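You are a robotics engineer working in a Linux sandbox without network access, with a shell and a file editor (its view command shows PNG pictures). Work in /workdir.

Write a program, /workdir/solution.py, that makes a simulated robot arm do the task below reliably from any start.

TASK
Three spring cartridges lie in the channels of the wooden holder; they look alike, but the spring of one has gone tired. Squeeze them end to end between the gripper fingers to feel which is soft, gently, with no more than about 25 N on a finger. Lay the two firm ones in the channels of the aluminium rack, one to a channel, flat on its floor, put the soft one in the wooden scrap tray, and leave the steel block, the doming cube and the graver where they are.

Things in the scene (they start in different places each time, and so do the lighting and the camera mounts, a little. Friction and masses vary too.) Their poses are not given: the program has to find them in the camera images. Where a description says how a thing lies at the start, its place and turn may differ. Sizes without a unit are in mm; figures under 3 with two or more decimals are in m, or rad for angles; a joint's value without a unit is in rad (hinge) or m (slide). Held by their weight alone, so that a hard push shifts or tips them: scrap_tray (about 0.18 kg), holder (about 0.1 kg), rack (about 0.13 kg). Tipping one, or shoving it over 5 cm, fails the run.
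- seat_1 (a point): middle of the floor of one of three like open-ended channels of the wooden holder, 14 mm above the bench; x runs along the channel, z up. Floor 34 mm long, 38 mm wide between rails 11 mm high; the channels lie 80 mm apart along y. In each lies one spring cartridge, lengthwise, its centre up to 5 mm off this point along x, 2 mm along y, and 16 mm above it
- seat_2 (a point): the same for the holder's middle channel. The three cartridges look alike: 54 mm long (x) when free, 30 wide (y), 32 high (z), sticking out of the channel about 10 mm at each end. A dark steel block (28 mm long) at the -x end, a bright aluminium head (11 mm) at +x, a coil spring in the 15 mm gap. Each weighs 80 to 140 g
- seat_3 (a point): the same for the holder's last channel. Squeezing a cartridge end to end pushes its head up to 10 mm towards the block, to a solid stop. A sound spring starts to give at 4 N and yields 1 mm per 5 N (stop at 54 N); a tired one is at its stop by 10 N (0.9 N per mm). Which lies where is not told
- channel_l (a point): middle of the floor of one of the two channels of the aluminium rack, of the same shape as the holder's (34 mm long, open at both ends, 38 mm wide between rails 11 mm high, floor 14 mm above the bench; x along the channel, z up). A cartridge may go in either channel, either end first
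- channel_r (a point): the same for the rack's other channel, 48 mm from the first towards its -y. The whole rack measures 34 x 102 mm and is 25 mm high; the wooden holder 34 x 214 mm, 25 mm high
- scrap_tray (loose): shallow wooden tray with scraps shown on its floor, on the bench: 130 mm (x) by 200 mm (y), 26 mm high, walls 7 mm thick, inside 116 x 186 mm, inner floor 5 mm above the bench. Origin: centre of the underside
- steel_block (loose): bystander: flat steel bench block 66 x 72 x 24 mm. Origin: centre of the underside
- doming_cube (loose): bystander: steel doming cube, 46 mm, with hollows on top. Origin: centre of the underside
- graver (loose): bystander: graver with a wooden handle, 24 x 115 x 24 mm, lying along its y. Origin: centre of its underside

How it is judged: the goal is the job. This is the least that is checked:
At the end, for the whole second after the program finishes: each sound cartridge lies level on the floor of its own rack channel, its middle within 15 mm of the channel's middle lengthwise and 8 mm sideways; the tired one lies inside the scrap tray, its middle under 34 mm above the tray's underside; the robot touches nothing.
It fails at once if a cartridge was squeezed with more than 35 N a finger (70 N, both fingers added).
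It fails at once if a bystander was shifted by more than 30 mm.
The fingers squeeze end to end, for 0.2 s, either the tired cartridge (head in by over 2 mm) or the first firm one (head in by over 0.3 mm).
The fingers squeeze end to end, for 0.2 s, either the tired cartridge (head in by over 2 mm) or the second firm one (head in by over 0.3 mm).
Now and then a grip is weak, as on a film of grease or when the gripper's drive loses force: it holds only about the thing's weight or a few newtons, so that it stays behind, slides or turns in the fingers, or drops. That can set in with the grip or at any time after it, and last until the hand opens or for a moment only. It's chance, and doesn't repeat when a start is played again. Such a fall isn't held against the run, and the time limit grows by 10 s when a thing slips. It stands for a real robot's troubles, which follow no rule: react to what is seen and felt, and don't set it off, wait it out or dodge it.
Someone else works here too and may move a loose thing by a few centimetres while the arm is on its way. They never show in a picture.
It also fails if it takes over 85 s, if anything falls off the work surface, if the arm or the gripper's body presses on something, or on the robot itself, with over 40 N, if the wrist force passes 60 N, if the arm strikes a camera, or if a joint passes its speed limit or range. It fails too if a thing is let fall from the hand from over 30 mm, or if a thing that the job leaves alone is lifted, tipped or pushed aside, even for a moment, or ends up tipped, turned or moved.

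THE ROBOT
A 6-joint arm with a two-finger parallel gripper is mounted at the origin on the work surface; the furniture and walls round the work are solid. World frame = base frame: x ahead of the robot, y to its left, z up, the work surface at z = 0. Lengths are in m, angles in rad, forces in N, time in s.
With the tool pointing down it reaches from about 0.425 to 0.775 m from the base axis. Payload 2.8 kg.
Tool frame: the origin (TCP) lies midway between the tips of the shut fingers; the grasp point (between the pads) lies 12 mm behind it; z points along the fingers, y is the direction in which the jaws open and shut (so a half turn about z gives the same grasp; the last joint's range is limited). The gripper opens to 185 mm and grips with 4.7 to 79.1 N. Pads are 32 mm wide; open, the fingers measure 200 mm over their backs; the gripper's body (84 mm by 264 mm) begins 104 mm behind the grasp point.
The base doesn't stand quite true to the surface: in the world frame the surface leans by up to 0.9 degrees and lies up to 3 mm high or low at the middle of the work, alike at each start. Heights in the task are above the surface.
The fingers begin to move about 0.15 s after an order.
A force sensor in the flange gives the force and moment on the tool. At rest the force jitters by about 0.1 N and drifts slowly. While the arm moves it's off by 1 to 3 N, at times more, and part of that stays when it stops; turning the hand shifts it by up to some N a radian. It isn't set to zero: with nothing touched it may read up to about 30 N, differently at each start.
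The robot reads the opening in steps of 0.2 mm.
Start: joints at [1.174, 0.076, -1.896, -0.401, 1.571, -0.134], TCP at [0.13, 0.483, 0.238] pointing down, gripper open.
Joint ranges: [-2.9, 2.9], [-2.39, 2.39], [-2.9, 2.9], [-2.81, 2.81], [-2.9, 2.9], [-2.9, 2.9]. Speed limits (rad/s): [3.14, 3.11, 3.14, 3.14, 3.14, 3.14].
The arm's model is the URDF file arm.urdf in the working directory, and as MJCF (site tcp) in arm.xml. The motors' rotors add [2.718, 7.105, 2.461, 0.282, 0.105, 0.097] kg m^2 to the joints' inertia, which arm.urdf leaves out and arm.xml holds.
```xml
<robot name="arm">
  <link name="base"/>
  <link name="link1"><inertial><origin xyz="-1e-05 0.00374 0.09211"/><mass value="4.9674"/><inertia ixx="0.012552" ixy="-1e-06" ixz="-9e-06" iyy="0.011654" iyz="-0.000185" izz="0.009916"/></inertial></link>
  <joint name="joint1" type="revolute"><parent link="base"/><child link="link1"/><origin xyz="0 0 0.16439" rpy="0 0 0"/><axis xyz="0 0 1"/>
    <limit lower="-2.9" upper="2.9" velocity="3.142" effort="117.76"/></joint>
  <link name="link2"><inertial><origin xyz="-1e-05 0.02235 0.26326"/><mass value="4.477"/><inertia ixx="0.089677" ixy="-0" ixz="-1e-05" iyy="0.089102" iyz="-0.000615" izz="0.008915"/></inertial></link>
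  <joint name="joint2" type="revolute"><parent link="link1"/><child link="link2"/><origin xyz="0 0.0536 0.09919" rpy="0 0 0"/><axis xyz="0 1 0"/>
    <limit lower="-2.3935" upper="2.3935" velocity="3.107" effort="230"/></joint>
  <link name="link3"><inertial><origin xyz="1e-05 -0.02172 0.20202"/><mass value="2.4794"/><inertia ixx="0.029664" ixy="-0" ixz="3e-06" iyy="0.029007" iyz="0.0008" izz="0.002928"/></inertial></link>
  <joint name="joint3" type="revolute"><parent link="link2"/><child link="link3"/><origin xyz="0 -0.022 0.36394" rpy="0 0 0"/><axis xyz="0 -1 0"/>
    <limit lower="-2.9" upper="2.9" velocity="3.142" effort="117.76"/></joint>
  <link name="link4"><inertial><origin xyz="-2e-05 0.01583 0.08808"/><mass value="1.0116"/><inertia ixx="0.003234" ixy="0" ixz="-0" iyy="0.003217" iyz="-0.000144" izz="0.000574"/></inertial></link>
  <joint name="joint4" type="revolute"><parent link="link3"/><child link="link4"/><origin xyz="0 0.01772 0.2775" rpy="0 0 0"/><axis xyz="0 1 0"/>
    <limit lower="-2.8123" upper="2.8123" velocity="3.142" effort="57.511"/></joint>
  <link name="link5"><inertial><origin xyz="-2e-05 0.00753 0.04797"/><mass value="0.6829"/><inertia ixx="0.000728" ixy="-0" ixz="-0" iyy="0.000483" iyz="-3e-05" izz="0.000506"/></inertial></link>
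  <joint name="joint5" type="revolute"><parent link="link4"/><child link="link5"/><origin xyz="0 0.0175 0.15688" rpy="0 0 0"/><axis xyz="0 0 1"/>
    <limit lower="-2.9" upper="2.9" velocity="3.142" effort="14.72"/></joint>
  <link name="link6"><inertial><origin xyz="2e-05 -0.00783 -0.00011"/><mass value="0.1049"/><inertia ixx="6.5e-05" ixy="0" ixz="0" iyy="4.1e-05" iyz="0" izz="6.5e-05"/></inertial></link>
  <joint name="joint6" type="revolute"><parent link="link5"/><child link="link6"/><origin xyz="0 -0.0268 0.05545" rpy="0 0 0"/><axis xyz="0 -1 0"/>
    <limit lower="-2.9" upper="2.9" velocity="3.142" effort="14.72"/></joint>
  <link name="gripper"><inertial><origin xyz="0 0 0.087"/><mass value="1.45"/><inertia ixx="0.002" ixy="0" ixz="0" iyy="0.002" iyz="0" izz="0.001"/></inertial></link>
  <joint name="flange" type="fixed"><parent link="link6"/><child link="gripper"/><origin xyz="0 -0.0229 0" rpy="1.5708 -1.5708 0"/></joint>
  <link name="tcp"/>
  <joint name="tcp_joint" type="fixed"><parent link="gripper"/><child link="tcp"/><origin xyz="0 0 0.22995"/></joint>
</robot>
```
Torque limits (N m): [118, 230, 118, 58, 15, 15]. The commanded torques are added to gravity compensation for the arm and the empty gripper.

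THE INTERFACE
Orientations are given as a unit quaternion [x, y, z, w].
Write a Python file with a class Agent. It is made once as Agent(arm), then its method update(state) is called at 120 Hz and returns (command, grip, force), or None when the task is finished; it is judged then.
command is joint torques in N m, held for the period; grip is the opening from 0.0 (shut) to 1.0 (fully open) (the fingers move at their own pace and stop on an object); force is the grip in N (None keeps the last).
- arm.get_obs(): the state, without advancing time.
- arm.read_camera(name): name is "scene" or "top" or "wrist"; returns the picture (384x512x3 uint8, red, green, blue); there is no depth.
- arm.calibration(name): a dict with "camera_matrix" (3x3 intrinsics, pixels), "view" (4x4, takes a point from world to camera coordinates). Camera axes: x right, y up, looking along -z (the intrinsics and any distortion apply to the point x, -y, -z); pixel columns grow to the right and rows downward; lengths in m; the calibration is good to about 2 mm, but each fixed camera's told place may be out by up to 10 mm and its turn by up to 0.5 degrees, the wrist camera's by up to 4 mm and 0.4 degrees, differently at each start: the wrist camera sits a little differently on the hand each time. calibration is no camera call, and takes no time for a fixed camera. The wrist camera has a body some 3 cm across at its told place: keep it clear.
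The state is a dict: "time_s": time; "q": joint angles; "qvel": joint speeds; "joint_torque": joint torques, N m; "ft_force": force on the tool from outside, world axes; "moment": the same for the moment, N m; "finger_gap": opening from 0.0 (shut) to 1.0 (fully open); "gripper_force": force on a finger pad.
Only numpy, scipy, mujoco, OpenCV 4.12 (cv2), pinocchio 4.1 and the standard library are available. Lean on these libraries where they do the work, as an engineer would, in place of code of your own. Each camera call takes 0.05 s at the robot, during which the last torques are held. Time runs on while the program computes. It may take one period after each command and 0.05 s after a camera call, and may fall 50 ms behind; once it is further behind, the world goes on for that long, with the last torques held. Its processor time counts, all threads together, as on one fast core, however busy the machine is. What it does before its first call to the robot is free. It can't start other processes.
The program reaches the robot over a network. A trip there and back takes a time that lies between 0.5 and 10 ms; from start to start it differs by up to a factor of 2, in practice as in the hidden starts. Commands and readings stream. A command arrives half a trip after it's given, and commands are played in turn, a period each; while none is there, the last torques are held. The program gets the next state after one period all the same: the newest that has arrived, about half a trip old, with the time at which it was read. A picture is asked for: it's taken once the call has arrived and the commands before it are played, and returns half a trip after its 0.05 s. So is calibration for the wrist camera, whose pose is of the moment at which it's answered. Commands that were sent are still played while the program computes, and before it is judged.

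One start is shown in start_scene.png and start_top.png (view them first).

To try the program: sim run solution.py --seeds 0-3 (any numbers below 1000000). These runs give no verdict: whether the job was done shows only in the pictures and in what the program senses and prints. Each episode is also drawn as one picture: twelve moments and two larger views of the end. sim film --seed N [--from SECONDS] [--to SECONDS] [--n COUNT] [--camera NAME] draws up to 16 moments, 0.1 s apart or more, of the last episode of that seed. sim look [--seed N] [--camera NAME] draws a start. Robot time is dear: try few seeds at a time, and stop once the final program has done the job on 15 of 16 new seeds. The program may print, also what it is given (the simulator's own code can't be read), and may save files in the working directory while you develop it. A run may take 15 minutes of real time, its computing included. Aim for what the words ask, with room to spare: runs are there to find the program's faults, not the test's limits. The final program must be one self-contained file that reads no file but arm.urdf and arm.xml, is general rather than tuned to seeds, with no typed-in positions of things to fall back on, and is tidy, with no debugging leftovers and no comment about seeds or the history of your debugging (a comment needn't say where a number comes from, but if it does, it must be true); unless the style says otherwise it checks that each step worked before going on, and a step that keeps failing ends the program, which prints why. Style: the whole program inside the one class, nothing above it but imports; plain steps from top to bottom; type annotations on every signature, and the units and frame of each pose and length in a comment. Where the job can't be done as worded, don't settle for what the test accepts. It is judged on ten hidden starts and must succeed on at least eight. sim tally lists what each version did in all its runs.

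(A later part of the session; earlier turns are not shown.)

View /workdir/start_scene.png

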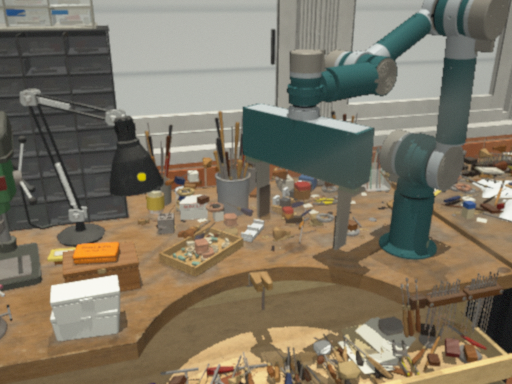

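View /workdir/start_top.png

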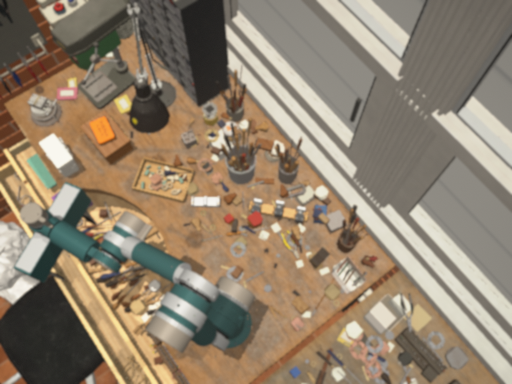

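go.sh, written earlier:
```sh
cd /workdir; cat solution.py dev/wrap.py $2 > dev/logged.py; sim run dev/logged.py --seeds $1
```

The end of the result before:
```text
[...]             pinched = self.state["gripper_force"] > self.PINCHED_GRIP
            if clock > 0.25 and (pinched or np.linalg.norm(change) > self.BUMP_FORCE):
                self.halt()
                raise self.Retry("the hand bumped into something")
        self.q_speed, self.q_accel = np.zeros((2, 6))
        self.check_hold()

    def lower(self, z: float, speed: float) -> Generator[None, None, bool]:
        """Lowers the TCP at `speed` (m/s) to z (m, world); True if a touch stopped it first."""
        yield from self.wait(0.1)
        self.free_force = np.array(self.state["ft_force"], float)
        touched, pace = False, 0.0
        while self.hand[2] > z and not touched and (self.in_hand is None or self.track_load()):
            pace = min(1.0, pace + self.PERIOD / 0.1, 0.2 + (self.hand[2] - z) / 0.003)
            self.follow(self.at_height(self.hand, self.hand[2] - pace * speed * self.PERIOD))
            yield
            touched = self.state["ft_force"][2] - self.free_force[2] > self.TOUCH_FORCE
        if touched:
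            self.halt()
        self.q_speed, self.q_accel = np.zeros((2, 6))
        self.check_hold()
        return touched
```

```bash
cd /workdir && sed -n 896,1000p solution.py; awk 'length>120{print FILENAME": "FNR": "length}' solution.py; cat dev/ed.py; cat dev/go.sh; python -m pyflakes solution.py 2>&1 | head; sim tally | tail -30
```

```text
            self.halt()
        self.q_speed, self.q_accel = np.zeros((2, 6))
        self.check_hold()
        return touched

    def halt(self) -> None:
        """Stops pushing: the reference is put where the arm is."""
        self.hand = np.r_[self.tool_pose(self.state["q"])[:3, 3], self.hand[3:]]
        self.follow(self.hand)
        self.q_speed, self.q_accel, self.q_error_sum = np.zeros((3, 6))

    def wait(self, duration: float) -> Generator[None, None, None]:
        for _ in range(round(duration / self.PERIOD)):
            yield

    def wait_for_fingers(self) -> Generator[None, None, None]:
        """Waits until the opening has been steady for longer than the gripper's delay."""
        gaps = []
        while len(gaps) < 30 or (np.ptp(gaps[-30:]) > 0.0005 and len(gaps) < 240):
            gaps.append(self.gap())
            yield

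    def gap(self) -> float:
        """Opening between the pads, m."""
        return self.state["finger_gap"] * self.FULL_GAP

    def has_cartridge(self) -> bool:
        """Whether the opening is one that a cartridge held end to end can have."""
        return self.FREE_LENGTH - self.TRAVEL - 0.003 < self.gap() < self.FREE_LENGTH + 0.009

    def track_load(self) -> bool:
        """Whether the carried cartridge is still in the fingers; notes where, while it is."""
        if self.has_cartridge() and self.state["gripper_force"] > 0.5:
            self.last_seen = self.hand_pose(self.hand) @ self.in_hand
        return self.has_cartridge()

    def check_hold(self) -> None:
        if self.in_hand is not None and not self.has_cartridge():
            raise self.Retry("the cartridge slipped out of the fingers")

    # ------------------------------------------------------------------ kinematics and control

    @staticmethod
    def pose(x: float, y: float, z: float, yaw: float = 0.0) -> np.ndarray:
        """Level pose at x, y, z (m), turned by `yaw` (rad) about z."""
        cos, sin = np.cos(yaw), np.sin(yaw)
        return np.array([[cos, -sin, 0, x], [sin, cos, 0, y], [0, 0, 1, z], [0, 0, 0, 1.0]])

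    @staticmethod
    def turned(about_x: float, about_y: float) -> np.ndarray:
        """Pose that is a turn about x and then about the new y (rad)."""
        pose = np.eye(4)
        pose[:3, :3] = Rotation.from_euler("XY", [about_x, about_y]).as_matrix()
        return pose

    @staticmethod
    def heading(pose: np.ndarray) -> float:
        """Direction of a pose's x axis about world z, rad."""
        return np.arctan2(pose[1, 0], pose[0, 0])

    def hand_pose(self, hand: np.ndarray) -> np.ndarray:
        """Pose of the tool for a hand."""
        return self.pose(*hand[:4]) @ self.turned(np.pi + hand[5], hand[4])

    def tool_pose(self, q: np.ndarray) -> np.ndarray:
        """Pose of the tool at joint angles q (rad)."""
        self.data.qpos[:] = q
        mujoco.mj_kinematics(self.model, self.data)
        pose, site = np.eye(4), self.data.site("tcp")
        pose[:3, :3], pose[:3, 3] = site.xmat.reshape(3, 3), site.xpos
        return pose

    def follow(self, hand: np.ndarray) -> None:
        """Makes `hand` the reference for the next period, by Newton steps on the joints."""
        target, q, jacobian = self.hand_pose(hand), self.q.copy(), np.zeros((6, 6))
        for _ in range(2):
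            tool = self.tool_pose(q)
            turn = Rotation.from_matrix(target[:3, :3] @ tool[:3, :3].T).as_rotvec()
            mujoco.mj_comPos(self.model, self.data)
            mujoco.mj_jacSite(self.model, self.data, jacobian[:3], jacobian[3:], self.model.site("tcp").id)
            q += np.linalg.solve(jacobian, np.r_[target[:3, 3] - tool[:3, 3], turn])
        if np.any(np.abs(q) > self.model.jnt_range[:, 1] - 0.05):
            raise self.Failure("a joint would leave its range")
        speed = (q - self.q) / self.PERIOD
        self.q_accel = np.clip((speed - self.q_speed) / self.PERIOD, -15, 15)
        self.hand, self.q, self.q_speed = hand, q, speed

    def servo_torque(self) -> np.ndarray:
        """Computed torque (N m) with integral action and friction feedforward."""
        error = self.q - self.state["q"]
        self.q_error_sum = np.clip(self.q_error_sum + error * self.PERIOD, -0.001, 0.001)
        self.data.qpos[:], self.data.qvel[:] = self.state["q"], self.q_speed
        self.data.qacc[:] = (
            self.q_accel
            + self.BANDWIDTH**2 * (error + 5 * self.q_error_sum)
            + 1.5 * self.BANDWIDTH * (self.q_speed - self.state["qvel"])
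        )
        mujoco.mj_inverse(self.model, self.data)
        friction = self.DRY_FRICTION * np.tanh(self.q_speed / 0.01) + self.VISCOUS_FRICTION * self.q_speed
        return self.data.qfrc_inverse + friction
solution.py: 309: 121
solution.py: 758: 124
solution.py: 797: 122
solution.py: 865: 129
s=open('solution.py').read()
def rep(a,b):
    global s
    assert s.count(a)==1,(s.count(a),a)
    s=s.replace(a,b);open('solution.py','w').write(s)
def fn(name,new):
    global s
    import re
    a=s.index('    def %s('%name);m=re.search(r'\n\n    (def |@|# ---)',s[a:]);b=a+m.start()+1 if m else len(s)
    s=s[:a]+new.lstrip('\n')+s[b:];open('solution.py','w').write(s)
cd /workdir; cat solution.py dev/wrap.py $2 > dev/logged.py; sim run dev/logged.py --seeds $1
versions 1-4: 4 runs
version 5, dev/logged.py: 1 runs, on seeds 0; peak wrist force 7 N, highest fall 0 mm, largest shift of a thing to be left alone 0 mm
version 6, dev/logged.py: 4 runs, on seeds 1-4; peak wrist force 39 N, highest fall 0 mm, largest shift of a thing to be left alone 0 mm
version 7, dev/logged.py: 4 runs, on seeds 1-4; peak wrist force 8 N, highest fall 0 mm, largest shift of a thing to be left alone 0 mm
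version 8, dev/logged.py: 1 runs, on seeds 1; peak wrist force 7 N, highest fall 15 mm, largest shift of a thing to be left alone 0 mm
version 9, dev/logged.py: 4 runs, on seeds 5-8; peak wrist force 8 N, highest fall 0 mm, largest shift of a thing to be left alone 0 mm
version 10, dev/logged.py: 1 runs, on seeds 8; peak wrist force 11 N, highest fall 0 mm, largest shift of a thing to be left alone 0 mm
version 11, dev/logged.py: 4 runs, on seeds 9-12; peak wrist force 8 N, highest fall 38 mm, largest shift of a thing to be left alone 0 mm
version 12, dev/logged.py: 5 runs, on seeds 1,12-15; peak wrist force 18 N, highest fall 32 mm, largest shift of a thing to be left alone 4 mm
version 13, dev/logged.py: 6 runs, on seeds 14-19; peak wrist force 20 N, highest fall 33 mm, largest shift of a thing to be left alone 0 mm
version 14, dev/logged.py: 3 runs, on seeds 14-16; peak wrist force 17 N, highest fall 17 mm, largest shift of a thing to be left alone 0 mm
version 15, dev/logged.py: 1 runs, on seeds 16; peak wrist force 17 N, highest fall 0 mm, largest shift of a thing to be left alone 0 mm
version 16, dev/logged.py: 2 runs, on seeds 2,16; peak wrist force 7 N, highest fall 0 mm, largest shift of a thing to be left alone 0 mm
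The program as it stands hasn't run.
```

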